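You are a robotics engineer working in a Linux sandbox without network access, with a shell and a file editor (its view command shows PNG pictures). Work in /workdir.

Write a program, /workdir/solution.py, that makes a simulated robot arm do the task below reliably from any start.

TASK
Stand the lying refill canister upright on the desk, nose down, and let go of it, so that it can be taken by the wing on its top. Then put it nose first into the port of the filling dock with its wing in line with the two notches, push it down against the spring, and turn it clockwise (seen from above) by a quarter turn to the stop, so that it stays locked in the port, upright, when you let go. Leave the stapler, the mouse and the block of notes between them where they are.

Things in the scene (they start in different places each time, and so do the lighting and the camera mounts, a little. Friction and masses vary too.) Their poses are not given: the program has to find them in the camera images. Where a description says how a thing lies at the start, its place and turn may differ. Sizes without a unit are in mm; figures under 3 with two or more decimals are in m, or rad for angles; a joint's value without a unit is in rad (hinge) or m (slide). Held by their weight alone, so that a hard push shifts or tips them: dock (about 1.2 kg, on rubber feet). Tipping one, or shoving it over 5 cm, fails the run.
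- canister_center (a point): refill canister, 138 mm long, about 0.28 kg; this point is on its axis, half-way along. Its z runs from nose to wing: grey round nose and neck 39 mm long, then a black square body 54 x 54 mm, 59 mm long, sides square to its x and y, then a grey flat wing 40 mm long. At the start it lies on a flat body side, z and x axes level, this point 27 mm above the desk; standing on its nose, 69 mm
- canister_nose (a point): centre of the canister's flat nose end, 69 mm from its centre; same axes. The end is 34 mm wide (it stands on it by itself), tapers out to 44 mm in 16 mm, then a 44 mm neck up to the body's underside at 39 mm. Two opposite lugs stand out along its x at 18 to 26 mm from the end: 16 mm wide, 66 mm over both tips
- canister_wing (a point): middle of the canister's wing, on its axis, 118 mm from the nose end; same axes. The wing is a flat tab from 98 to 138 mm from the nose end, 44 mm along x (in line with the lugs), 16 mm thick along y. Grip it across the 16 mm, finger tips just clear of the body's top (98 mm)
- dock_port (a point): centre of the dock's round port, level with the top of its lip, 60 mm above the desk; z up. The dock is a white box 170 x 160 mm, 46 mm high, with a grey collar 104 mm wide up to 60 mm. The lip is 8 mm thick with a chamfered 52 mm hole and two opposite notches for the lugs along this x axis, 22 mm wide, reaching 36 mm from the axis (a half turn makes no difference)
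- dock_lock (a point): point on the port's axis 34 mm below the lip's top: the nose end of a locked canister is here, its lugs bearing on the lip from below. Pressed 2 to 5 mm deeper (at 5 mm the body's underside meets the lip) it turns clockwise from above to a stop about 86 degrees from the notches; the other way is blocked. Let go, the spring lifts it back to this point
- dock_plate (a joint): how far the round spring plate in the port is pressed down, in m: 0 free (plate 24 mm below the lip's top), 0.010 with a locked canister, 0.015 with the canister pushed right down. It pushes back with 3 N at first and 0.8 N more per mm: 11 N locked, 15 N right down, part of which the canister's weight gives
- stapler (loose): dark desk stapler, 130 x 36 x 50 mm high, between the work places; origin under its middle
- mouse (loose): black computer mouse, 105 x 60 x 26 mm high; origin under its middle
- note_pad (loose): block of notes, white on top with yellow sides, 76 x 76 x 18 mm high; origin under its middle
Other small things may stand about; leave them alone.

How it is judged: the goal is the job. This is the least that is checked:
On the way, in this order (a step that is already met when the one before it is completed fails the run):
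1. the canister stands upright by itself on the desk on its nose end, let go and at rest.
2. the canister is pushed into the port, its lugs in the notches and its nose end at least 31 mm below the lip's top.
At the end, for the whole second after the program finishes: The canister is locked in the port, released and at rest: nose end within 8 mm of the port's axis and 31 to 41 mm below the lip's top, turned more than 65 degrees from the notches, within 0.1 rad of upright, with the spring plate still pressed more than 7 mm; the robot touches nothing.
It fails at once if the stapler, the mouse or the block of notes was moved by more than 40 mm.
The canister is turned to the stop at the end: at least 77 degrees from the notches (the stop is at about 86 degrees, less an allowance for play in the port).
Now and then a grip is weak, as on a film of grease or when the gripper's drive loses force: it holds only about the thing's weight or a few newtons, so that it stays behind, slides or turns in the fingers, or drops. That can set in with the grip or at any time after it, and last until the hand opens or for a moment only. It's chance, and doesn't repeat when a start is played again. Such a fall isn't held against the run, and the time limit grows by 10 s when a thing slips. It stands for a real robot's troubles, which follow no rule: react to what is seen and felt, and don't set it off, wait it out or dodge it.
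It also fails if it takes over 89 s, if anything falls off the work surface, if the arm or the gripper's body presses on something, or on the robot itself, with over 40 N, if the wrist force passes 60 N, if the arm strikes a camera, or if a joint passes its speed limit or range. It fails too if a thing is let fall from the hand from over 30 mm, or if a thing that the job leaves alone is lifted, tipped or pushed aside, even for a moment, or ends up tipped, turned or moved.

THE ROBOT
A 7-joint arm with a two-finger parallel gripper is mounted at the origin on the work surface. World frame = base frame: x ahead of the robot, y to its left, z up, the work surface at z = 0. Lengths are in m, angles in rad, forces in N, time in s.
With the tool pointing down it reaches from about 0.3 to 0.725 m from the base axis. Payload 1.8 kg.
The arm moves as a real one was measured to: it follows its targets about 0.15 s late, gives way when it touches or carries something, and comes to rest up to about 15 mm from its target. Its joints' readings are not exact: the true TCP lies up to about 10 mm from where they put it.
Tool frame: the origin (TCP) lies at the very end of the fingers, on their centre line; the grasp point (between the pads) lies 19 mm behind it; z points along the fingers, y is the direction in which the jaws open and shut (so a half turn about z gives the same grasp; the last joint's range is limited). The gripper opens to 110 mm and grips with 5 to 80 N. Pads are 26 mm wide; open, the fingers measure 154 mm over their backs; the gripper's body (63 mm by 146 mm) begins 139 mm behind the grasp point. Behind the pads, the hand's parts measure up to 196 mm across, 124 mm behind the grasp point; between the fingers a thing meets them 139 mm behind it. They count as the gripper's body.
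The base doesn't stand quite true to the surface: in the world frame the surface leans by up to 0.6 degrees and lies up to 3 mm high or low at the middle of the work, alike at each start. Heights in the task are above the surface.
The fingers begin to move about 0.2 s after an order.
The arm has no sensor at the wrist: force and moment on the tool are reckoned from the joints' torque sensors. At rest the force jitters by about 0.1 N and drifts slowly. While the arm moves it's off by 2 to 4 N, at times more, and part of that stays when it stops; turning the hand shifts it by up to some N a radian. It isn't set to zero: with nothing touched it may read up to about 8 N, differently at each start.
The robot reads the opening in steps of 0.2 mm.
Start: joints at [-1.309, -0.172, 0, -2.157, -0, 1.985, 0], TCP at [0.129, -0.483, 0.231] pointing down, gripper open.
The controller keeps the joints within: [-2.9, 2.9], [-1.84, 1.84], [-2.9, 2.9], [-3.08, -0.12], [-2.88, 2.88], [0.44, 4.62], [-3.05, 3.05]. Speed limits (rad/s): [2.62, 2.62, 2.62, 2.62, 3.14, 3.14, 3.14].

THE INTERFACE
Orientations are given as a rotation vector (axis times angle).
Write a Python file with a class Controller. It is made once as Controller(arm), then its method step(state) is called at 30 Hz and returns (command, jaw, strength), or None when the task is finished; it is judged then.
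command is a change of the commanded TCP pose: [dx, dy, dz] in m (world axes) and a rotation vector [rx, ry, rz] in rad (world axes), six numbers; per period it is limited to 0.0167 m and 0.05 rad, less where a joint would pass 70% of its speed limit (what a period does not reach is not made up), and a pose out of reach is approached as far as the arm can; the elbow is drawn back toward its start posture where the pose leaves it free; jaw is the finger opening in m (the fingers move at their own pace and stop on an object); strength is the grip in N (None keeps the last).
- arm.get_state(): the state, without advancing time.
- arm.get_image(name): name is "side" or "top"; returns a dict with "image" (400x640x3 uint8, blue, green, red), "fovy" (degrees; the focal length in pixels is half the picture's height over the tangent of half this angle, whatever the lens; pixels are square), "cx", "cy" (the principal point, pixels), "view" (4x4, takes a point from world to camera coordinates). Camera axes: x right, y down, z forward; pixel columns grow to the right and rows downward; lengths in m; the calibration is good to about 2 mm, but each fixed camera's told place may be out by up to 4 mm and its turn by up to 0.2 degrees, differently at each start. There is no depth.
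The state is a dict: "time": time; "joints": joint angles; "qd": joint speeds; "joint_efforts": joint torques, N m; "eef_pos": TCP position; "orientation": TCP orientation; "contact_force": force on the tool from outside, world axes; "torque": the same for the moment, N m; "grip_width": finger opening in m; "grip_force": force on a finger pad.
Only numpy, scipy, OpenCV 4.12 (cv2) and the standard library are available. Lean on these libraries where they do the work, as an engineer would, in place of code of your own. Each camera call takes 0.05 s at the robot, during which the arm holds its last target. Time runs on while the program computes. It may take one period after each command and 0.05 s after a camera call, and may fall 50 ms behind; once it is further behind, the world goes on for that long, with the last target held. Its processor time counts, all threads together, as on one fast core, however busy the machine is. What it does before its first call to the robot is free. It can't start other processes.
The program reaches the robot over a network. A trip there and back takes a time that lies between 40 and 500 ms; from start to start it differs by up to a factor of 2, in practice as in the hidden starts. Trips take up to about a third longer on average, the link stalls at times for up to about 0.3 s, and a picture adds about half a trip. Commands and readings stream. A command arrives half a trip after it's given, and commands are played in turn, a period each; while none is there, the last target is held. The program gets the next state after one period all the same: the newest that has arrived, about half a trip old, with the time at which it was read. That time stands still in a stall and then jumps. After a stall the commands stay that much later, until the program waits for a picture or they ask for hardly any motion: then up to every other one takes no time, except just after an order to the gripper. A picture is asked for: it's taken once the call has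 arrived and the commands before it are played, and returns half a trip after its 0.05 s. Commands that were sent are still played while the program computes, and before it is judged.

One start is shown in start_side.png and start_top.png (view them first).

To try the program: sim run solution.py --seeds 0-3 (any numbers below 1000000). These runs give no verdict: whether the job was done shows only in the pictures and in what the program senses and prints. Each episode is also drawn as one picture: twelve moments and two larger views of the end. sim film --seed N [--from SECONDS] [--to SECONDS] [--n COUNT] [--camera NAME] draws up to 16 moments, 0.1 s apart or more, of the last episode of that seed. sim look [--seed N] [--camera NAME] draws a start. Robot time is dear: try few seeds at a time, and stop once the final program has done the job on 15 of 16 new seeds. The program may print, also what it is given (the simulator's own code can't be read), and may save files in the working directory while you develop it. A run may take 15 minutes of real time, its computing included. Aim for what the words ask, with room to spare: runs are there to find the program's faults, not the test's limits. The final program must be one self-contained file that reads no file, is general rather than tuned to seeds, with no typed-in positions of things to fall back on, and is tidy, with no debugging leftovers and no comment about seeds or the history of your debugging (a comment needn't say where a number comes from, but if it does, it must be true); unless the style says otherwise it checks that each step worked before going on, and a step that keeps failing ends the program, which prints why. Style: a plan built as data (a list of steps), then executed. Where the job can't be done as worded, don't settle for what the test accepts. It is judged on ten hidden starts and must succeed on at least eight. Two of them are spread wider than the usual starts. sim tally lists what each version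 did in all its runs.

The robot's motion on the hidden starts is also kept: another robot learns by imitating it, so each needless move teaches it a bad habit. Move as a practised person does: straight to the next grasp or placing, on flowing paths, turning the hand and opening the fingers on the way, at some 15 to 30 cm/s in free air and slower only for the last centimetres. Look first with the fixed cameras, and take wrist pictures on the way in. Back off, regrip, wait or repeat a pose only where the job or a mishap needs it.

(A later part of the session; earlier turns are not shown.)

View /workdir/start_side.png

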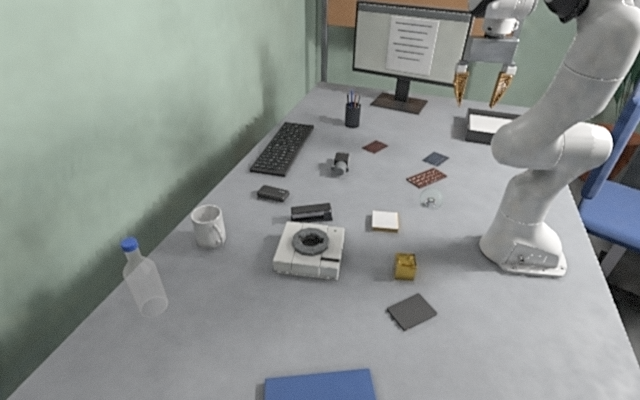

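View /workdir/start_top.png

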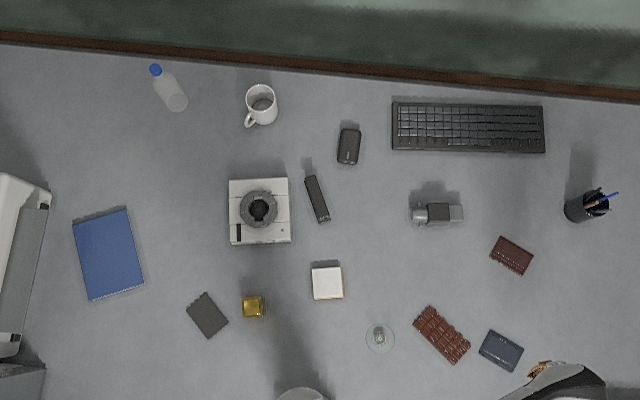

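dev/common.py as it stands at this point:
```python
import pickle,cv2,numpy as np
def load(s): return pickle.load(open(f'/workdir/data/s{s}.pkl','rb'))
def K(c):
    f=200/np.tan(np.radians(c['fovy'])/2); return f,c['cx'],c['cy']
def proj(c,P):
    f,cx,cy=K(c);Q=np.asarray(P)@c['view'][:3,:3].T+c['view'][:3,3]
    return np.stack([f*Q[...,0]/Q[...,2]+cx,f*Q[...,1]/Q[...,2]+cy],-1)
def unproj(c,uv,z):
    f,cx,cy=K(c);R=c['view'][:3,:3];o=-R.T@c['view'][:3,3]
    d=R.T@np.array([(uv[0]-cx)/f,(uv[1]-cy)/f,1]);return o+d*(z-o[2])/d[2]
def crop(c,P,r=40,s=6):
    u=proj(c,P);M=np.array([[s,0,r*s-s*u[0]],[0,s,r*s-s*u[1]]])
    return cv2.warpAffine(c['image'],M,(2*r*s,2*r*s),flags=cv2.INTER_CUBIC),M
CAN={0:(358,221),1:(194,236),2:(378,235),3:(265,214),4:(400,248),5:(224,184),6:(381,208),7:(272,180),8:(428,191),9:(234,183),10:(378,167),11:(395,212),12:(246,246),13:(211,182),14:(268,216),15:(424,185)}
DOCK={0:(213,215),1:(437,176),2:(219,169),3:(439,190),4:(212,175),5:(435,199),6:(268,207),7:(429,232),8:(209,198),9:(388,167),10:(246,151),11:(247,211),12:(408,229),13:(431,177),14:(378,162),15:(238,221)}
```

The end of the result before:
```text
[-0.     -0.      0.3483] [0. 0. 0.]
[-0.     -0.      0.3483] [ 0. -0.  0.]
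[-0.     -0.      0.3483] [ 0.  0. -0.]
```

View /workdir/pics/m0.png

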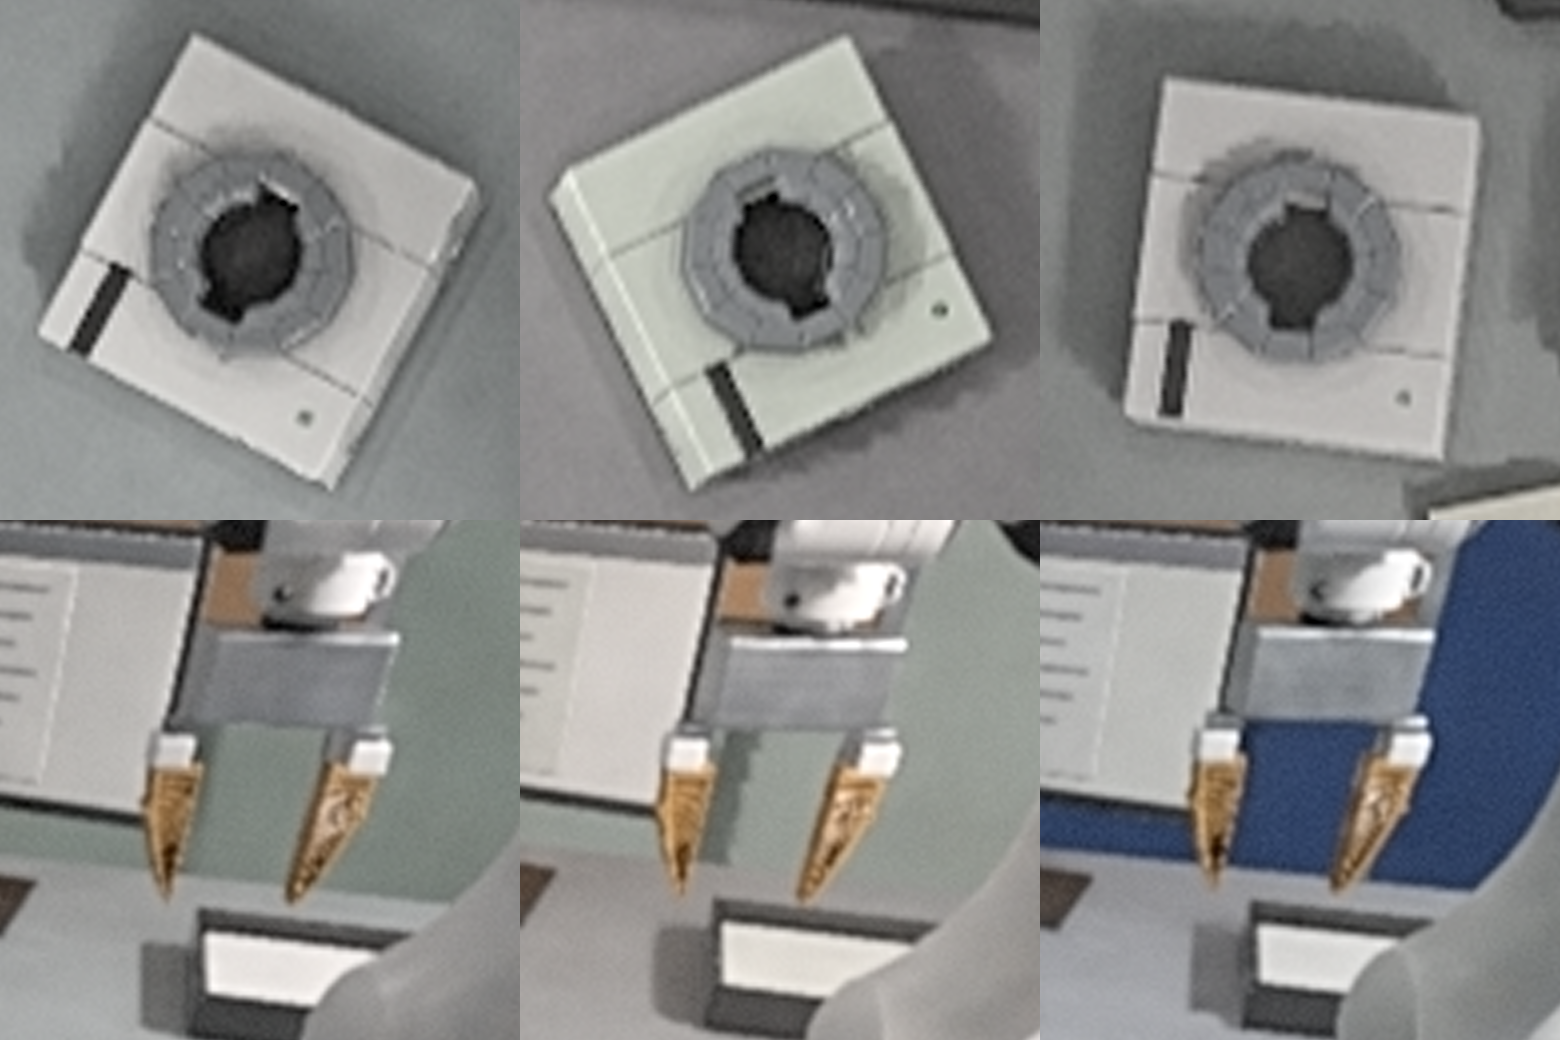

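```bash
cd /workdir/dev; cat > vis.py <<'E'
import cv2
import numpy as np
from scipy import ndimage
from scipy.spatial import ConvexHull
from scipy.spatial.transform import Rotation as Rot

cv2.setNumThreads(1)
X, Y, Z = np.eye(3)
LIP_HEIGHT = 0.060
HALF_BODY = 0.027
HALF_LENGTH = 0.069


def rot(axis, angle):
    return Rot.from_rotvec(np.asarray(axis) * angle).as_matrix()


def unit(v):
    return v / (np.linalg.norm(v, axis=-1, keepdims=True) + 1e-12)


def wrap(angle, period=2 * np.pi):
    return (angle + period / 2) % period - period / 2


def heading(v):
    return np.arctan2(v[1], v[0])


class Pose:
    """A rigid transform: position p and rotation matrix R."""

    def __init__(self, p, R):
        self.p, self.R = np.array(p, float), np.array(R, float)

    def __matmul__(self, other):
        return Pose(self.p + self.R @ other.p, self.R @ other.R)

    def inv(self):
        return Pose(-self.R.T @ self.p, self.R.T)

    def apply(self, points):
        return np.asarray(points) @ self.R.T + self.p

    def shifted(self, d):
        return Pose(self.p + d, self.R)

    def moved(self, twist):
        return Pose(self.p + twist[:3], Rot.from_rotvec(twist[3:]).as_matrix() @ self.R)

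    def twist_to(self, other):
        return np.r_[other.p - self.p, Rot.from_matrix(other.R @ self.R.T).as_rotvec()]


# ---------------------------------------------------------------- shapes

class Shape:
    """Convex solids that hide things, and points sampled along their edges."""
    SPACING = 0.005

    def __init__(self):
        self.solids, self.rows = [], []

    def solid(self, corners):
        self.solids.append(np.unique(ConvexHull(corners).equations.round(7), axis=0))

    def edge(self, a, b, n1, n2, tone=0, smooth=False):
        """n1, n2: normals of the faces that meet; tone: -1 darker, +1 lighter than what is behind."""
        a, b = np.array(a, float), np.array(b, float)
        count = max(1, round(np.linalg.norm(b - a) / self.SPACING))
        for s in (np.arange(count) + 0.5) / count:
            self.rows.append(np.r_[a + s * (b - a), unit(b - a), n1, n2, tone, smooth])

    def box(self, low, high, tone=0, edges=True):
        ends, axes = np.array([low, high], float), np.eye(3)
        self.solid([[x, y, z] for x in ends[:, 0] for y in ends[:, 1] for z in ends[:, 2]])
        for k in range(3 if edges else 0):
            i, j = (k + 1) % 3, (k + 2) % 3
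            for u, v in ((0, 0), (0, 1), (1, 0), (1, 1)):
                foot = axes[i] * ends[u, i] + axes[j] * ends[v, j]
                self.edge(foot + axes[k] * ends[0, k], foot + axes[k] * ends[1, k],
                          axes[i] * (2 * u - 1), axes[j] * (2 * v - 1), tone)

    def cone(self, r0, z0, r1, z1, rims, tone=0, sides=24):
        angles = np.linspace(0, 2 * np.pi, sides + 1)
        ring = np.c_[np.cos(angles), np.sin(angles), 0 * angles]
        low, high = r0 * ring + z0 * Z, r1 * ring + z1 * Z
        self.solid(np.r_[low[:-1:2], high[:-1:2]])
        normals = unit(unit(ring[:-1] + ring[1:]) * (z1 - z0) - (r1 - r0) * Z)
        for k, normal in enumerate(normals):
            self.edge(low[k], high[k], normal, normals[k - 1], tone, smooth=True)
            if "low" in rims:
                self.edge(low[k], low[k + 1], normal, -Z, tone)
            if "high" in rims:
                self.edge(high[k], high[k + 1], normal, Z, tone)

    def finish(self):
        rows = np.array(self.rows).reshape(-1, 14)
        self.points, self.along, self.n1, self.n2 = np.split(rows[:, :12], 4, axis=1)
        self.tone, self.smooth = rows[:, 12], rows[:, 13] > 0
        return self

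    def hides(self, points, eye):
        """Which points (in this shape's frame) have one of its solids between them and the eye."""
        hidden = np.zeros(len(points), bool)
        rays = unit(eye - points)
        for planes in self.solids:
            outside = planes[:, :3] @ points.T + planes[:, 3:] + 3e-4
            rate = planes[:, :3] @ rays.T + 1e-12
            reach = -outside / rate
            enter = np.where(rate < 0, reach, 0).max(0)
            hidden |= np.maximum(enter, 0) < np.where(rate > 0, reach, 9).min(0)
        return hidden


def canister_shape():
    s = Shape()
    s.box([-.027, -.027, -.030], [.027, .027, .029], tone=-1)
    s.box([-.022, -.008, .029], [.022, .008, .069])
    s.cone(.017, -.069, .022, -.053, rims=("low",))
    s.cone(.022, -.053, .022, -.030, rims=("high",))
    s.box([.021, -.008, -.051], [.033, .008, -.043])
    s.box([-.033, -.008, -.051], [-.021, .008, -.043])
    return s.finish()


def dock_shape():
    s = Shape()
    s.box([-.085, -.080, -.060], [.085, .080, -.014], tone=1)
    s.rows = [row for row in s.rows if row[2] > -.05]
    s.cone(.052, -.014, .052, 0, rims=("low", "high"), tone=-1, sides=48)
    return s.finish()


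CANISTER, DOCK = canister_shape(), dock_shape()


# ---------------------------------------------------------------- vision

class View:
    """One picture with its calibration; `shift` corrects the camera's told place."""

    def __init__(self, shot, shift=np.zeros(3)):
        self.R = shot["view"][:3, :3]
        self.eye = -self.R.T @ shot["view"][:3, 3] + shift
        self.f = shot["image"].shape[0] / 2 / np.tan(np.radians(shot["fovy"]) / 2)
        self.centre = np.array([shot["cx"], shot["cy"]])
        grey = cv2.cvtColor(shot["image"], cv2.COLOR_BGR2GRAY).astype(np.float32)
        self.log = np.log(cv2.GaussianBlur(grey, (0, 0), 0.7) + 25)
        self.gradient = np.dstack([cv2.Scharr(self.log, cv2.CV_32F, *d, scale=1 / 32)
                                   for d in ((1, 0), (0, 1))])
        self.blockers = []

    def project(self, points):
        local = (points - self.eye) @ self.R.T
        return self.f * local[..., :2] / local[..., 2:] + self.centre

    @staticmethod
    def sample(image, pixels):
        return cv2.remap(image, pixels.astype(np.float32), None, cv2.INTER_LINEAR,
                         borderMode=cv2.BORDER_REPLICATE)

    def edges(self, shape, pose):
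        """Visible edge points: world place, pixel, outward picture normal and expected tone."""
        eye = pose.inv().apply(self.eye)
        front = [np.sum(n * (eye - shape.points), axis=1) > 0 for n in (shape.n1, shape.n2)]
        outline = front[0] ^ front[1]
        index = np.flatnonzero(outline | (front[0] & front[1] & ~shape.smooth))
        index = index[~shape.hides(shape.points[index], eye)]
        for other, place in self.blockers:
            back = place.inv()
            index = index[~other.hides((back @ pose).apply(shape.points[index]), back.apply(self.eye))]
        local = shape.points[index]
        points = pose.apply(local)
        pixels = self.project(points)
        along = self.project(pose.apply(local + 1e-4 * shape.along[index])) - pixels
        out = self.project(pose.apply(local + 1e-4 * (shape.n1 + shape.n2)[index])) - pixels
        normals = unit(along[:, ::-1] * [1, -1])
        normals *= np.where(np.sum(normals * out, axis=1) < 0, -1, 1)[:, None]
        return points, pixels, normals, shape.tone[index] * outline[index]

    def contrast(self, pixels, normals, tone):
        """Edge strength across and along the expected edges, at pixels of shape (points, trials, 2)."""
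        g = self.sample(self.gradient, pixels)
        across = g[..., 0] * normals[:, :1] + g[..., 1] * normals[:, 1:]
        along = g[..., 0] * normals[:, 1:] - g[..., 1] * normals[:, :1]
        tone = tone[:, None]
        return np.where(tone == 0, np.abs(across), -tone * across), np.abs(along)

    def match(self, shape, pose, slides=np.zeros((1, 3))):
        """Summed support (0 to 1 each) for the visible edge points, for each slide of the pose."""
        _, pixels, normals, tone = self.edges(shape, pose)
        if not len(pixels):
            return np.zeros(len(slides)), 0
        offsets = self.project(pose.p + slides) - self.project(pose.p)
        across, along = self.contrast(pixels[:, None] + offsets, normals, tone)
        support = (across - along) / (np.abs(across) + along + 0.02)
        return support.sum(0), len(pixels)


def support(views, shape, pose):
    """Mean support for a pose over all the views."""
    sums, counts = zip(*(view.match(shape, pose) for view in views))
    return float(np.sum(sums) / max(np.sum(counts), 40))


ON_DESK = np.array([.02, .02, 1e-4, 1e-3, 1e-3, .3])


def refine(views, shape, pose, spread=ON_DESK, reaches=(2.5, 1.8, 1.2, 1.0, 0.8)):
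    """Pull a pose onto the pictures' edges; `spread` is how far each of its six parts may be out."""
    start = pose
    for reach in reaches:
        H = np.diag(1 / spread ** 2)
        b = H @ pose.twist_to(start)
        steps = np.linspace(-2 * reach, 2 * reach, 25)
        for view in views:
            points, pixels, normals, tone = view.edges(shape, pose)
            if len(points) < 5:
                continue
            across, along = view.contrast(pixels[:, None] + steps[:, None] * normals[:, None], normals, tone)
            peak = (across[:, 1:-1] > across[:, :-2]) & (across[:, 1:-1] >= across[:, 2:])
            clear = np.maximum(across - along, 0)
            merit = (clear / (clear + 0.04) * np.exp(-0.5 * (steps / reach) ** 2))[:, 1:-1] * peak
            rows, best = np.arange(len(points)), merit.argmax(1)
            left, mid, right = (across[rows, best + k] for k in range(3))
            finer = np.clip(0.5 * (right - left) / np.maximum(2 * mid - left - right, 1e-9), -1, 1)
            miss = steps[best + 1] + finer * (steps[1] - steps[0])
            slope = np.stack([np.sum((view.project(points + 1e-5 * a) - pixels) * normals, axis=1)
                              for a in (X, Y, Z)], axis=1) / 1e-5
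            J = np.c_[slope, np.cross(points - pose.p, slope)]
            weighted = J.T * merit[rows, best]
            H += weighted @ J
            b += weighted @ miss
        pose = pose.moved(np.linalg.solve(H, b))
    return pose


def grid(half, step):
    ticks = np.arange(-half, half + step / 2, step)
    return np.array([[x, y, 0] for x in ticks for y in ticks])


def plan_view(view, height, step=0.004):
    """The work area resampled as seen from straight above, and each cell's place."""
    x, y = np.meshgrid(np.arange(0.15, 0.9, step), np.arange(-0.65, 0.65, step), indexing="ij")
    places = np.dstack([x, y, np.full_like(x, height)])
    ticks = np.arange(-20, 21) * step
    return view.sample(view.log, view.project(places)), places, np.hypot(*np.meshgrid(ticks, ticks))


def peaks(response, places, count):
    radius = np.hypot(places[..., 0], places[..., 1])
    found = (response == ndimage.maximum_filter(response, 9)) & (radius > 0.28) & (radius < 0.82)
    return places[found][np.argsort(-response[found])[:count]]


def find_dock(views):
    """The port's pose (x along the notches) and the support for it."""
    plan, places, r = plan_view(views[0], LIP_HEIGHT - 0.007)
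    pattern = np.select([r < 0.026, r < 0.052], [0.0, 0.6], 1.0).astype(np.float32)
    response = cv2.matchTemplate(np.pad(plan, 20, mode="edge"), pattern, cv2.TM_CCOEFF_NORMED)
    slides, fits = grid(0.008, 0.004), []
    for place in peaks(response, places, 2):
        trials = [Pose([*place[:2], LIP_HEIGHT], rot(Z, a)) for a in np.radians(np.arange(0, 90, 5))]
        scores = np.array([views[0].match(DOCK, trial, slides)[0] for trial in trials])
        k, j = np.unravel_index(scores.argmax(), scores.shape)
        pose = trials[k].shifted(slides[j])
        notch = np.array([[[x, y, -0.004] for x in (-.032, -.029, .029, .032) for y in (-.005, 0, .005)]])
        pose = refine(views[:1], DOCK, pose, reaches=(2.5, 1.5))
        pose = min((pose, pose.moved(np.r_[0, 0, 0, Z * np.pi / 2])),
                   key=lambda t: views[0].sample(views[0].log, views[0].project(t.apply(notch))).mean())
        pose = refine(views[:1], DOCK, pose)
        fits.append((support(views[:1], DOCK, pose), pose))
    return max(fits, key=lambda fit: fit[0])


LYING = np.array([Y, Z, X]).T


def find_canister(views, dock, rests, count=8):
    """Search the desk for the canister in each way of resting, given as poses at the origin."""
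    plan, places, r = plan_view(views[0], 0.05)
    inside, around = r < 0.022, (r > 0.042) & (r < 0.06)
    response = cv2.filter2D(plan, -1, around / around.sum() - inside / inside.sum())
    response[np.linalg.norm(places - dock.p, axis=2) < 0.1] = -1
    slides, rough = grid(0.015, 0.003), []
    for place in peaks(response, places, count):
        for rest in rests:
            trials = [Pose([*place[:2], 0], rot(Z, a)) @ rest for a in np.radians(np.arange(0, 180, 10))]
            scores = np.array([s / max(n, 40) for s, n in (views[0].match(CANISTER, t, slides) for t in trials)])
            k, j = np.unravel_index(scores.argmax(), scores.shape)
            rough.append((scores[k, j], trials[k].shifted(slides[j])))
    fits = []
    for _, pose in sorted(rough, key=lambda fit: -fit[0])[:3]:
        for turn in (0, np.pi):
            trial = pose.moved(np.r_[0, 0, 0, Z * turn])
            own = [refine([view], CANISTER, trial) for view in views]
            sc=[support([v], CANISTER, o) for v,o in zip(views,own)]
            fit = refine(views, CANISTER, trial)
            fits.append((support(views, CANISTER, fit), fit, sc, own))
    return sorted(fits, key=lambda fit: -fit[0])
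E
cat > tv.py <<'E'
from common import *;from vis import *;import time
np.set_printoptions(precision=1,suppress=True)
def draw(c,v,shape,pose,r=40,s=4):
    im,M=crop(c,pose.p,r,s)
    for u in v.edges(shape,pose)[1]:
        cv2.circle(im,tuple(int(round(a)) for a in M@[*u,1]),1,(0,0,255),-1)
    return im
if __name__=='__main__':
  rows=[];r2=[]
  for s in range(16):
    d=load(s);t0=time.process_time()
    V=[View(d[n][0]) for n in('top','side')]
    sc,D=find_dock(V);Ds=refine(V[1:],DOCK,D,reaches=(4,3,2,1.2,1,.8));t1=time.process_time()
    print(s,'dock %.2f %.2f'%(sc,support(V[1:],DOCK,Ds)),D.p*1e3,(Ds.p-D.p)*1e3,np.degrees([heading(D.R[:,0]),heading(Ds.R[:,0])]),'t %.2f'%(t1-t0))
    V[1].eye=V[1].eye+D.p-Ds.p
    f=find_canister(V,D,[Pose(Z*.027,LYING)])
    print('   t %.2f'%(time.process_time()-t1),(f[0][3][1].p-f[0][3][0].p)*1e3,np.degrees([heading(o.R[:,2]) for o in f[0][3]]))
    for a in f[:3]: print('     %.2f (%.2f %.2f)'%(a[0],*a[2]),a[1].p*1e3,'%.1f'%np.degrees(heading(a[1].R[:,2])))
    rows.append(np.hstack([draw(d[n][0],v,CANISTER,f[0][1],32,4) for n,v in zip(('top','side'),V)]))
    r2.append(np.hstack([draw(d[n][0],v,DOCK,D,50,5) for n,v in zip(('top','side'),V)]))
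  rows+=[rows[0]*0]*2
  cv2.imwrite('../pics/m0.png',np.vstack([np.hstack(rows[i*3:i*3+3]) for i in range(6)]))
  cv2.imwrite('../pics/m1.png',np.vstack([r2[i] for i in (0,1,6)]))
E
OMP_NUM_THREADS=1 python3 tv.py
```

View /workdir/pics/m0.png

View /workdir/pics/m1.png

```text
0 dock 0.67 0.65 [514.6 288.4  60. ] [-7.2  3.1 -0. ] [152.2 152. ] t 0.04
   t 0.21 [ 0.9  0.2 -0. ] [168.  166.9]
     0.15 (0.34 -0.04) [746.8 -19.4  27. ] 168.0
     0.14 (0.34 -0.03) [746.8 -19.4  27. ] -11.5
     0.11 (0.17 0.04) [ 465.3 -497.    27. ] 53.5
1 dock 0.08 -0.05 [226.5 293.7  60. ] [ 1.6 -5.1 -0. ] [37.7 40.8] t 0.04
   t 0.21 [ 1.4  0.1 -0. ] [173.9 165.1]
     0.16 (0.29 0.08) [775.9  31.7  27. ] 173.6
     0.15 (0.25 0.04) [732.2  35.   27. ] -4.0
     0.14 (0.30 0.04) [779.7  31.6  27. ] -8.4
2 dock 0.09 -0.06 [ 245.6 -461.    60. ] [-21.2  -8.1   0. ] [24.9 18.2] t 0.03
   t 0.21 [10.4  4.8  0. ] [-8.4  3.8]
     0.16 (0.26 0.11) [559.6 -36.2  27. ] -0.6
     0.14 (0.24 0.13) [733.1 -34.8  27. ] 18.6
     0.13 (0.27 0.08) [734.3 -35.1  27. ] -163.7
3 dock 0.63 0.49 [ 565.8 -284.8   60. ] [-1.6  3.4  0. ] [5.  4.8] t 0.03
   t 0.21 [-0.3  4.6 -0. ] [-54.  -55.3]
     0.29 (0.30 0.29) [489.9 183.   27. ] -55.0
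     0.20 (0.24 0.17) [523.3   4.4  27. ] 6.2
     0.18 (0.26 0.11) [488.9 183.5  27. ] 126.5
4 dock 0.12 -0.13 [758.1 -21.1  60. ] [1.  0.7 0. ] [ 7.3 21.8] t 0.03
   t 0.20 [-9.3  1.7 -0. ] [-172.  -172.1]
     0.12 (0.24 -0.00) [595.4  17.7  27. ] -171.6
     0.12 (0.16 0.11) [ 230.9 -441.2   27. ] 62.4
     0.11 (0.20 0.07) [543.1   7.5  27. ] 14.1
5 dock 0.05 -0.09 [233.5 290.7  60. ] [-0.1  2.4  0. ] [138.6 135.7] t 0.03
   t 0.21 [ 1.7  0.5 -0. ] [65.3 67.1]
     0.29 (0.29 0.30) [594.7 276.9  27. ] 65.4
     0.24 (0.29 0.20) [596.3 278.4  27. ] -113.4
     0.12 (0.22 0.04) [625.5  25.7  27. ] 172.1
6 dock 0.65 0.65 [532.9 140.4  60. ] [2.1 4.4 0. ] [173. 172.] t 0.04
   t 0.21 [-4.5 -8.4 -0. ] [-177.3  178.6]
     0.13 (0.29 0.03) [726.6  16.9  27. ] -179.0
     0.13 (0.30 0.01) [726.3  17.4  27. ] 1.7
     0.11 (0.18 0.05) [ 462.9 -501.4   27. ] 61.0
7 dock 0.07 -0.08 [221.8 297.2  60. ] [ 0.   1.6 -0. ] [78.5 77.8] t 0.04
   t 0.22 [ 2.2  4.4 -0. ] [56.3 57.3]
     0.31 (0.30 0.32) [595.7 169.3  27. ] 57.6
     0.25 (0.30 0.22) [594.6 168.6  27. ] -122.7
     0.15 (0.25 0.05) [574.   -9.9  27. ] 165.8
8 dock 0.65 0.63 [545.6 296.2  60. ] [-3.4 -0.7  0. ] [16.8 16.5] t 0.03
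   t 0.22 [ 0.8 -2.9 -0. ] [-18.7 -26.8]
     0.14 (0.28 0.01) [728.8 -24.2  27. ] -19.2
     0.14 (0.31 0.04) [729.7 -24.1  27. ] 162.8
     0.11 (0.16 0.10) [ 463.7 -499.8   27. ] 55.4
9 dock 0.07 -0.05 [234.6 294.8  60. ] [-0.9  3.  -0. ] [53.1 50.5] t 0.04
   t 0.22 [-5.7  7.9 -0. ] [-66.9 -66.4]
     0.26 (0.33 0.36) [620.4 251.8  27. ] -66.4
     0.22 (0.29 0.17) [620.3 252.3  27. ] 114.3
     0.14 (0.32 -0.01) [733.   10.2  27. ] 162.0
10 dock 0.64 0.62 [661.8 206.4  60. ] [-1.8  9.1 -0. ] [159.9 159.8] t 0.04
   t 0.23 [-0.1 -0.4 -0. ] [172.8 167.6]
     0.18 (0.32 0.06) [773.6  31.7  27. ] 172.2
     0.17 (0.34 0.07) [772.5  32.   27. ] -7.9
     0.13 (0.25 0.03) [585.4  36.   27. ] 173.4
11 dock 0.68 0.58 [516.2 223.5  60. ] [ 9.5  1.2 -0. ] [153.1 152.9] t 0.04
   t 0.23 [ 3.4 -8.2 -0. ] [-176.7 -172.8]
     0.15 (0.31 -0.05) [725.1  -4.5  27. ] -176.7
     0.11 (0.33 -0.04) [726.4  -4.9  27. ] 6.1
     0.10 (0.24 -0.02) [569.1 -11.2  27. ] 3.9
12 dock 0.07 -0.11 [239.4 285.5  60. ] [-3.5  4.8 -0. ] [3.6 7.7] t 0.04
   t 0.22 [ 2.2 -2.3 -0. ] [-109.5 -107.7]
     0.29 (0.29 0.31) [428.4 205.7  27. ] -109.0
     0.25 (0.26 0.22) [429.4 208.   27. ] 70.6
     0.16 (0.23 0.12) [289.5 131.5  27. ] 109.9
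13 dock 0.09 -0.10 [236.9 287.8  60. ] [-1.8  0.8  0. ] [96.8 92.6] t 0.04
   t 0.22 [-3.4  0.7 -0. ] [90.5 91.5]
     0.30 (0.31 0.39) [602.3 323.3  27. ] 91.4
     0.22 (0.27 0.20) [603.1 323.9  27. ] -88.4
     0.17 (0.28 0.05) [758.4  35.3  27. ] -162.2
14 dock 0.14 -0.13 [741.   19.8  60. ] [ 2.6 -7.5  0. ] [138.7 135. ] t 0.03
   t 0.22 [2.  0.1 0. ] [127.2 128.1]
     0.14 (0.19 0.10) [487.5 148.4  27. ] 127.5
     0.11 (0.21 0.08) [487.3 148.3  27. ] -52.1
     0.09 (0.22 -0.04) [594.   50.4  27. ] -163.5
15 dock 0.05 -0.06 [233.1 288.6  60. ] [ 4.5 -7.6 -0. ] [122.  129.3] t 0.04
   t 0.20 [-7.4  5.2 -0. ] [167.3 166.8]
     0.14 (0.31 -0.04) [769.4   0.9  27. ] 167.6
     0.11 (0.17 0.11) [280.3 153.8  27. ] 110.6
     0.11 (0.28 -0.04) [767.7   1.5  27. ] -12.6
```

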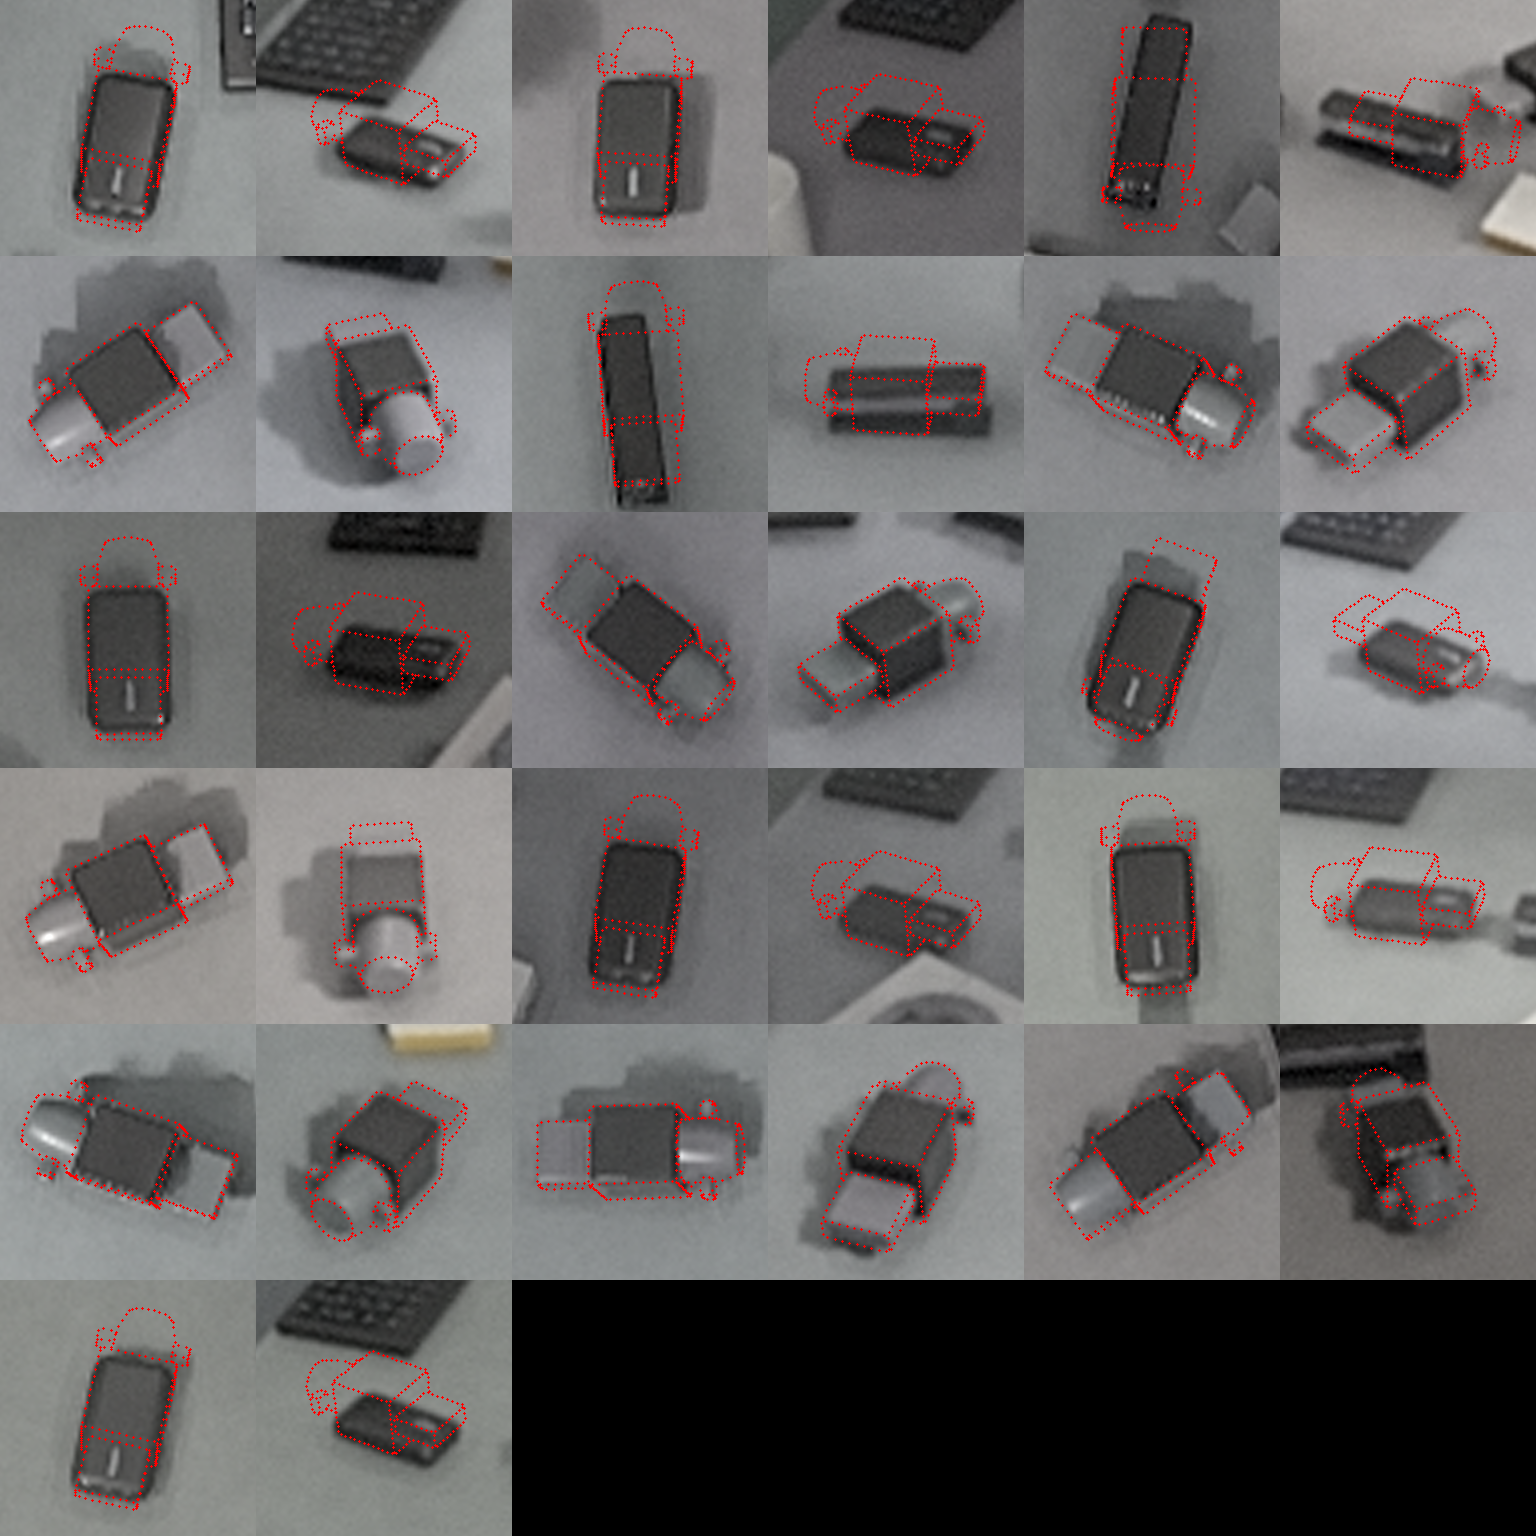

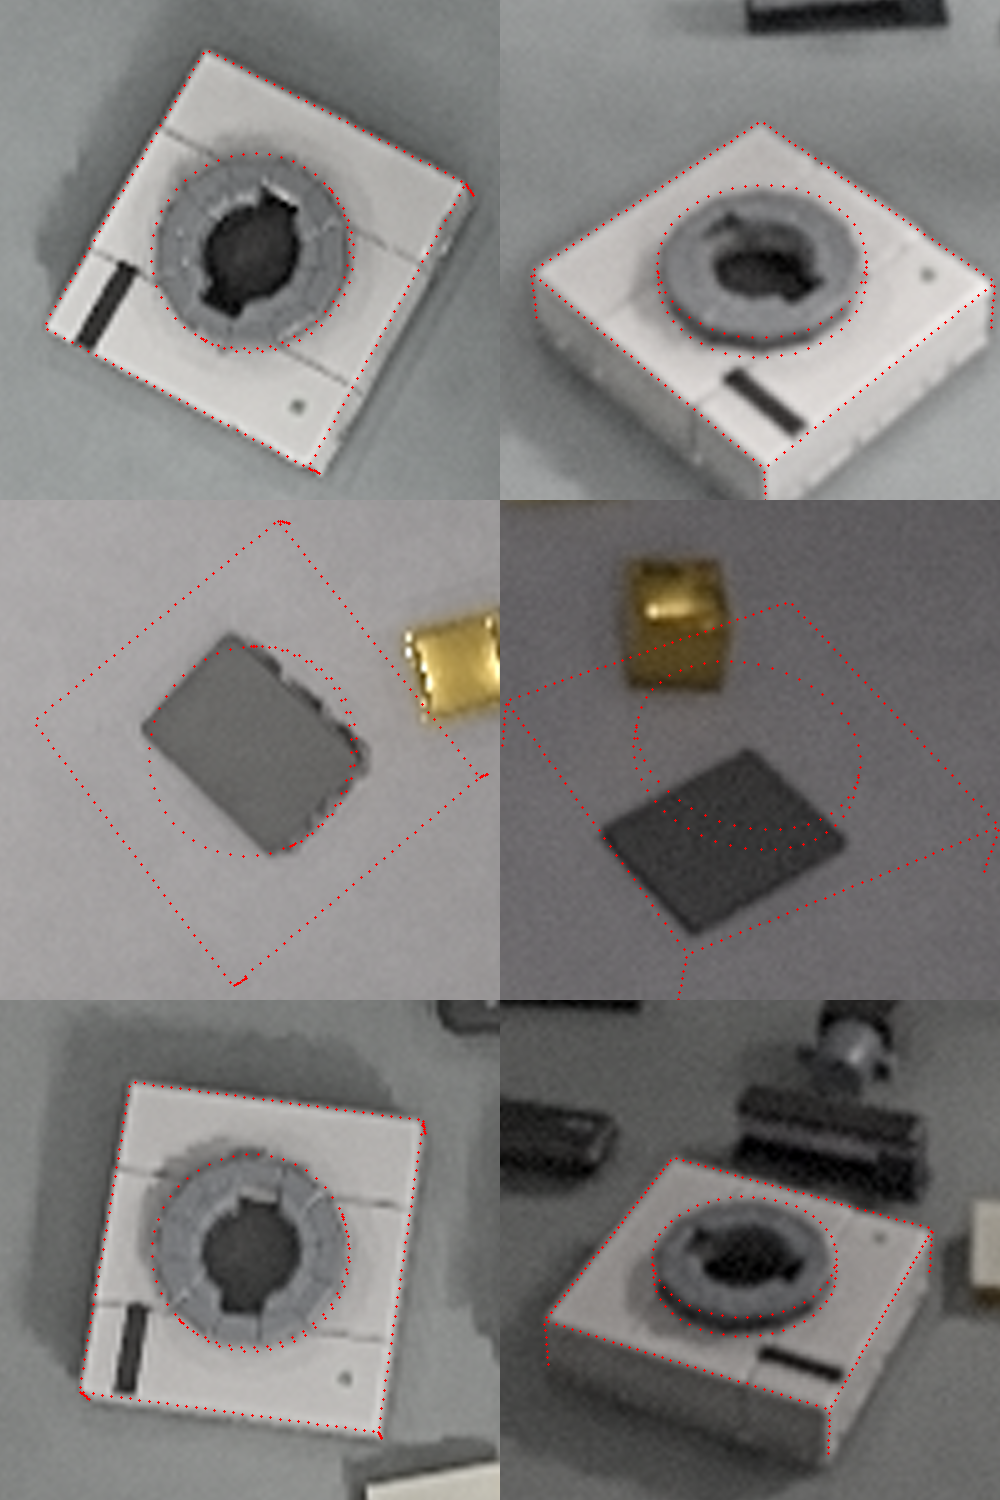

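```bash
cd /workdir/dev; python3 - <<'E'
t=open('vis.py').read()
t=t.replace('''        self.log = np.log(cv2.GaussianBlur(grey, (0, 0), 0.7) + 25)
        self.gradient = np.dstack([cv2.Scharr(self.log, cv2.CV_32F, *d, scale=1 / 32)
                                   for d in ((1, 0), (0, 1))])
''','''        self.grey = cv2.GaussianBlur(grey, (0, 0), 0.6) / (cv2.blur(grey, (101, 101)) + 20)
        self.gradient = np.dstack([cv2.Scharr(self.grey, cv2.CV_32F, *d, scale=1 / 32)
                                   for d in ((1, 0), (0, 1))])
''').replace('.log,','.grey,')
t=t.replace("s.cone(.052, -.014, .052, 0,","s.cone(.051, -.014, .051, 0,")
t=t.replace('''    ticks = np.arange(-20, 21) * step
    return view.sample(view.grey, view.project(places)), places, np.hypot(*np.meshgrid(ticks, ticks))
''','''    return cv2.GaussianBlur(view.sample(view.grey, view.project(places)), (0, 0), 1.2), places


def circle(plan, radius, step=0.004):
    """For each cell of a plan view, the sorted values on a circle about it."""
    angles = np.linspace(0, 2 * np.pi, 12, endpoint=False)
    moves = np.rint(radius / step * np.c_[np.cos(angles), np.sin(angles)]).astype(int)
    return np.sort([np.roll(plan, move, (0, 1)) for move in moves], axis=0)
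''')
t=t.replace('''    plan, places, r = plan_view(views[0], LIP_HEIGHT - 0.007)
    pattern = np.select([r < 0.026, r < 0.052], [0.0, 0.6], 1.0).astype(np.float32)
    response = cv2.matchTemplate(np.pad(plan, 20, mode="edge"), pattern, cv2.TM_CCOEFF_NORMED)
''','''    plan, places = plan_view(views[0], LIP_HEIGHT - 0.007)
    box, collar, hole = (circle(plan, radius) for radius in (0.067, 0.043, 0.012))
    response = np.minimum(box[3] - collar[-3], collar[2] - hole[-3])
''').replace("peaks(response, places, 2)","peaks(response, places, 3)")
t=t.replace('''    plan, places, r = plan_view(views[0], 0.05)
    inside, around = r < 0.022, (r > 0.042) & (r < 0.06)
    response = cv2.filter2D(plan, -1, around / around.sum() - inside / inside.sum())
''','''    plan, places = plan_view(views[0], 0.05)
    around, inside = circle(plan, 0.048), circle(plan, 0.016)
    response = np.minimum(around[:4].mean(0), 1.5 * inside[-2]) - inside[-2]
''').replace("maximum_filter(response, 9)","maximum_filter(response, 15)")
t=t.replace("    slides, rough = grid(0.015","    global PK;PK=peaks(response, places, 30)\n    slides, rough = grid(0.015")
open('vis.py','w').write(t)
t=open('tv.py').read()
t=t.replace("    for a in f[:3]","    import vis;print('     rank',np.flatnonzero(np.linalg.norm(vis.PK-unproj(d['top'][0],CAN[s],.05),axis=1)<.025))\n    for a in f[:3]")
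open('tv.py','w').write(t)
E
OMP_NUM_THREADS=1 python3 tv.py
```

View /workdir/pics/m0.png

```text
0 dock 0.66 0.67 [514.4 288.3  60. ] [-7.   3.4 -0. ] [152.3 152. ] t 0.07
   t 0.24 [ 3.   9.3 -0. ] [-150.5 -151.1]
     rank [1]
     0.21 (0.22 0.28) [501.4 -95.6  27. ] -152.5
     0.19 (0.16 0.25) [502.3 -95.   27. ] 28.9
     0.10 (0.20 0.09) [580.7  21.2  27. ] -163.1
1 dock 0.65 0.49 [ 604.7 -298.1   60. ] [ 1.9  0.3 -0. ] [25.7 25.2] t 0.06
   t 0.24 [ 1.9 -3.2 -0. ] [173.4 164.8]
     rank []
     0.18 (0.28 0.06) [777.2  31.9  27. ] 172.3
     0.14 (0.24 0.07) [780.5  31.5  27. ] -9.3
     0.13 (0.21 0.02) [511.9 -28.2  27. ] -173.8
2 dock 0.66 0.66 [635.5 281.9  60. ] [ 0.5  5.2 -0. ] [156.2 156.2] t 0.06
   t 0.22 [ 3.5  3.7 -0. ] [52.8 53. ]
     rank [2]
     0.26 (0.32 0.24) [ 464.8 -147.1   27. ] 52.4
     0.20 (0.24 0.18) [ 464.6 -148.1   27. ] -127.7
     0.11 (0.17 0.05) [529.4 -23.   27. ] -6.9
3 dock 0.60 0.54 [ 565.3 -284.9   60. ] [-1.4  4.2  0. ] [4.8 5.1] t 0.06
   t 0.23 [ 0.7  3.9 -0. ] [-52.2 -55. ]
     rank [0]
     0.29 (0.23 0.29) [489.4 183.3  27. ] -54.9
     0.20 (0.25 0.16) [523.    4.6  27. ] 6.5
     0.18 (0.24 0.10) [488.1 183.6  27. ] 128.7
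4 dock 0.66 0.65 [597.3 327.5  60. ] [ 1.8  6.4 -0. ] [155.5 155.7] t 0.06
   t 0.21 [ 4.5 -1.5 -0. ] [-172.9 -169.4]
     rank [7]
     0.13 (0.24 0.06) [609.5  19.1  27. ] -172.4
     0.11 (0.21 0.11) [544.3   6.6  27. ] 12.2
     0.09 (0.24 -0.03) [780.4 -17.   27. ] 18.7
5 dock 0.66 0.56 [ 539.3 -295.9   60. ] [ 1.8  6.8 -0. ] [166.8 167.4] t 0.06
   t 0.22 [ 0.3 -4.  -0. ] [65.4 66.9]
     rank [2]
     0.28 (0.29 0.29) [594.3 276.   27. ] 65.6
     0.25 (0.28 0.20) [594.8 277.1  27. ] -113.6
     0.11 (0.16 0.09) [561.5  31.5  27. ] -5.8
6 dock 0.63 0.67 [532.3 140.2  60. ] [ 2.5  5.1 -0. ] [173.1 172.1] t 0.06
   t 0.23 [-1.2  2.4 -0. ] [-90.4 -90.4]
     rank [0]
     0.29 (0.25 0.35) [ 538.8 -155.7   27. ] -90.4
     0.24 (0.26 0.24) [ 538.4 -155.1   27. ] 87.5
     0.13 (0.29 0.02) [727.5  16.8  27. ] -179.1
7 dock 0.66 0.59 [ 495.4 -264.1   60. ] [ 3.3  7.4 -0. ] [163.9 163.5] t 0.06
   t 0.22 [-0.2 -1.4 -0. ] [56.2 56.8]
     rank [1]
     0.30 (0.29 0.32) [593.5 166.2  27. ] 56.4
     0.25 (0.29 0.20) [594.  167.8  27. ] -122.1
     0.18 (0.30 0.03) [562.   -8.5  27. ] 170.2
8 dock 0.67 0.65 [544.5 295.9  60. ] [-2.2 -0.2 -0. ] [16.8 16.6] t 0.06
   t 0.23 [ 3.5 -0.2 -0. ] [59.7 60.7]
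     rank [1]
     0.28 (0.30 0.29) [ 584.4 -293.5   27. ] 59.3
     0.22 (0.25 0.19) [ 583.7 -294.3   27. ] -120.8
     0.12 (0.16 0.12) [ 462.7 -499.5   27. ] 58.8
9 dock 0.60 0.59 [ 643.4 -174.7   60. ] [-4.8 17.9 -0. ] [15.8 16.5] t 0.06
   t 0.24 [ 0.  -4.4  0. ] [-66.9 -72.6]
     rank [1]
     0.25 (0.32 0.14) [619.2 250.8  27. ] -67.0
     0.20 (0.28 0.21) [619.3 251.9  27. ] 113.5
     0.19 (0.32 0.07) [732.1  10.1  27. ] 161.4
10 dock 0.63 0.64 [661.5 206.6  60. ] [-1.8  9.2 -0. ] [159.9 159.7] t 0.07
   t 0.24 [ 4.3  5.1 -0. ] [-129.3 -128.3]
     rank [1]
     0.30 (0.28 0.29) [ 627.8 -153.7   27. ] -130.8
     0.22 (0.24 0.21) [ 628.2 -154.1   27. ] 49.1
     0.18 (0.32 0.03) [772.9  31.4  27. ] 171.4
11 dock 0.67 0.61 [516.  223.6  60. ] [ 9.   1.4 -0. ] [153.  152.7] t 0.06
   t 0.23 [-0.4  4.8 -0. ] [70.  72.6]
     rank [2]
     0.24 (0.21 0.28) [ 519.2 -172.1   27. ] 70.1
     0.16 (0.17 0.17) [ 518.9 -172.8   27. ] -112.4
     0.14 (0.31 -0.03) [724.5  -4.3  27. ] -176.4
12 dock 0.66 0.56 [ 471.5 -227.4   60. ] [ 4.   3.3 -0. ] [161.3 160.9] t 0.06
   t 0.24 [-3.6 -1.3 -0. ] [-109.5 -109.7]
     rank [1]
     0.24 (0.27 0.28) [426.2 205.3  27. ] -109.9
     0.20 (0.26 0.21) [427.6 206.9  27. ] 69.9
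     0.15 (0.25 0.02) [756.5  33.7  27. ] 161.8
13 dock 0.67 0.60 [ 605.9 -284.1   60. ] [-5.6  5.8 -0. ] [165.9 165.6] t 0.07
   t 0.23 [ 0.3 -4.3 -0. ] [90.4 91.6]
     rank [0]
     0.32 (0.30 0.38) [603.4 321.4  27. ] 92.3
     0.24 (0.25 0.21) [603.4 321.9  27. ] -90.5
     0.16 (0.27 0.05) [758.1  36.1  27. ] -162.3
14 dock 0.65 0.64 [ 637.3 -144.1   60. ] [ 4.8  0.4 -0. ] [20.8 20.9] t 0.06
   t 0.23 [  4.1 -10.5   0. ] [-172.3 -172.8]
     rank [1]
     0.16 (0.29 0.03) [764.4  29.3  27. ] -172.4
     0.14 (0.32 0.02) [763.1  29.1  27. ] 8.9
     0.10 (0.21 -0.08) [574.1  43.   27. ] -163.6
15 dock 0.66 0.69 [473.3 250.8  60. ] [-1.9  3.9 -0. ] [154.  153.5] t 0.06
   t 0.22 [ 3.   1.8 -0. ] [-147.3 -145.7]
     rank [3]
     0.31 (0.32 0.31) [ 588.5 -247.1   27. ] -147.8
     0.26 (0.27 0.24) [ 589.2 -247.3   27. ] 31.9
     0.17 (0.26 0.04) [768.6   1.3  27. ] 163.1
```

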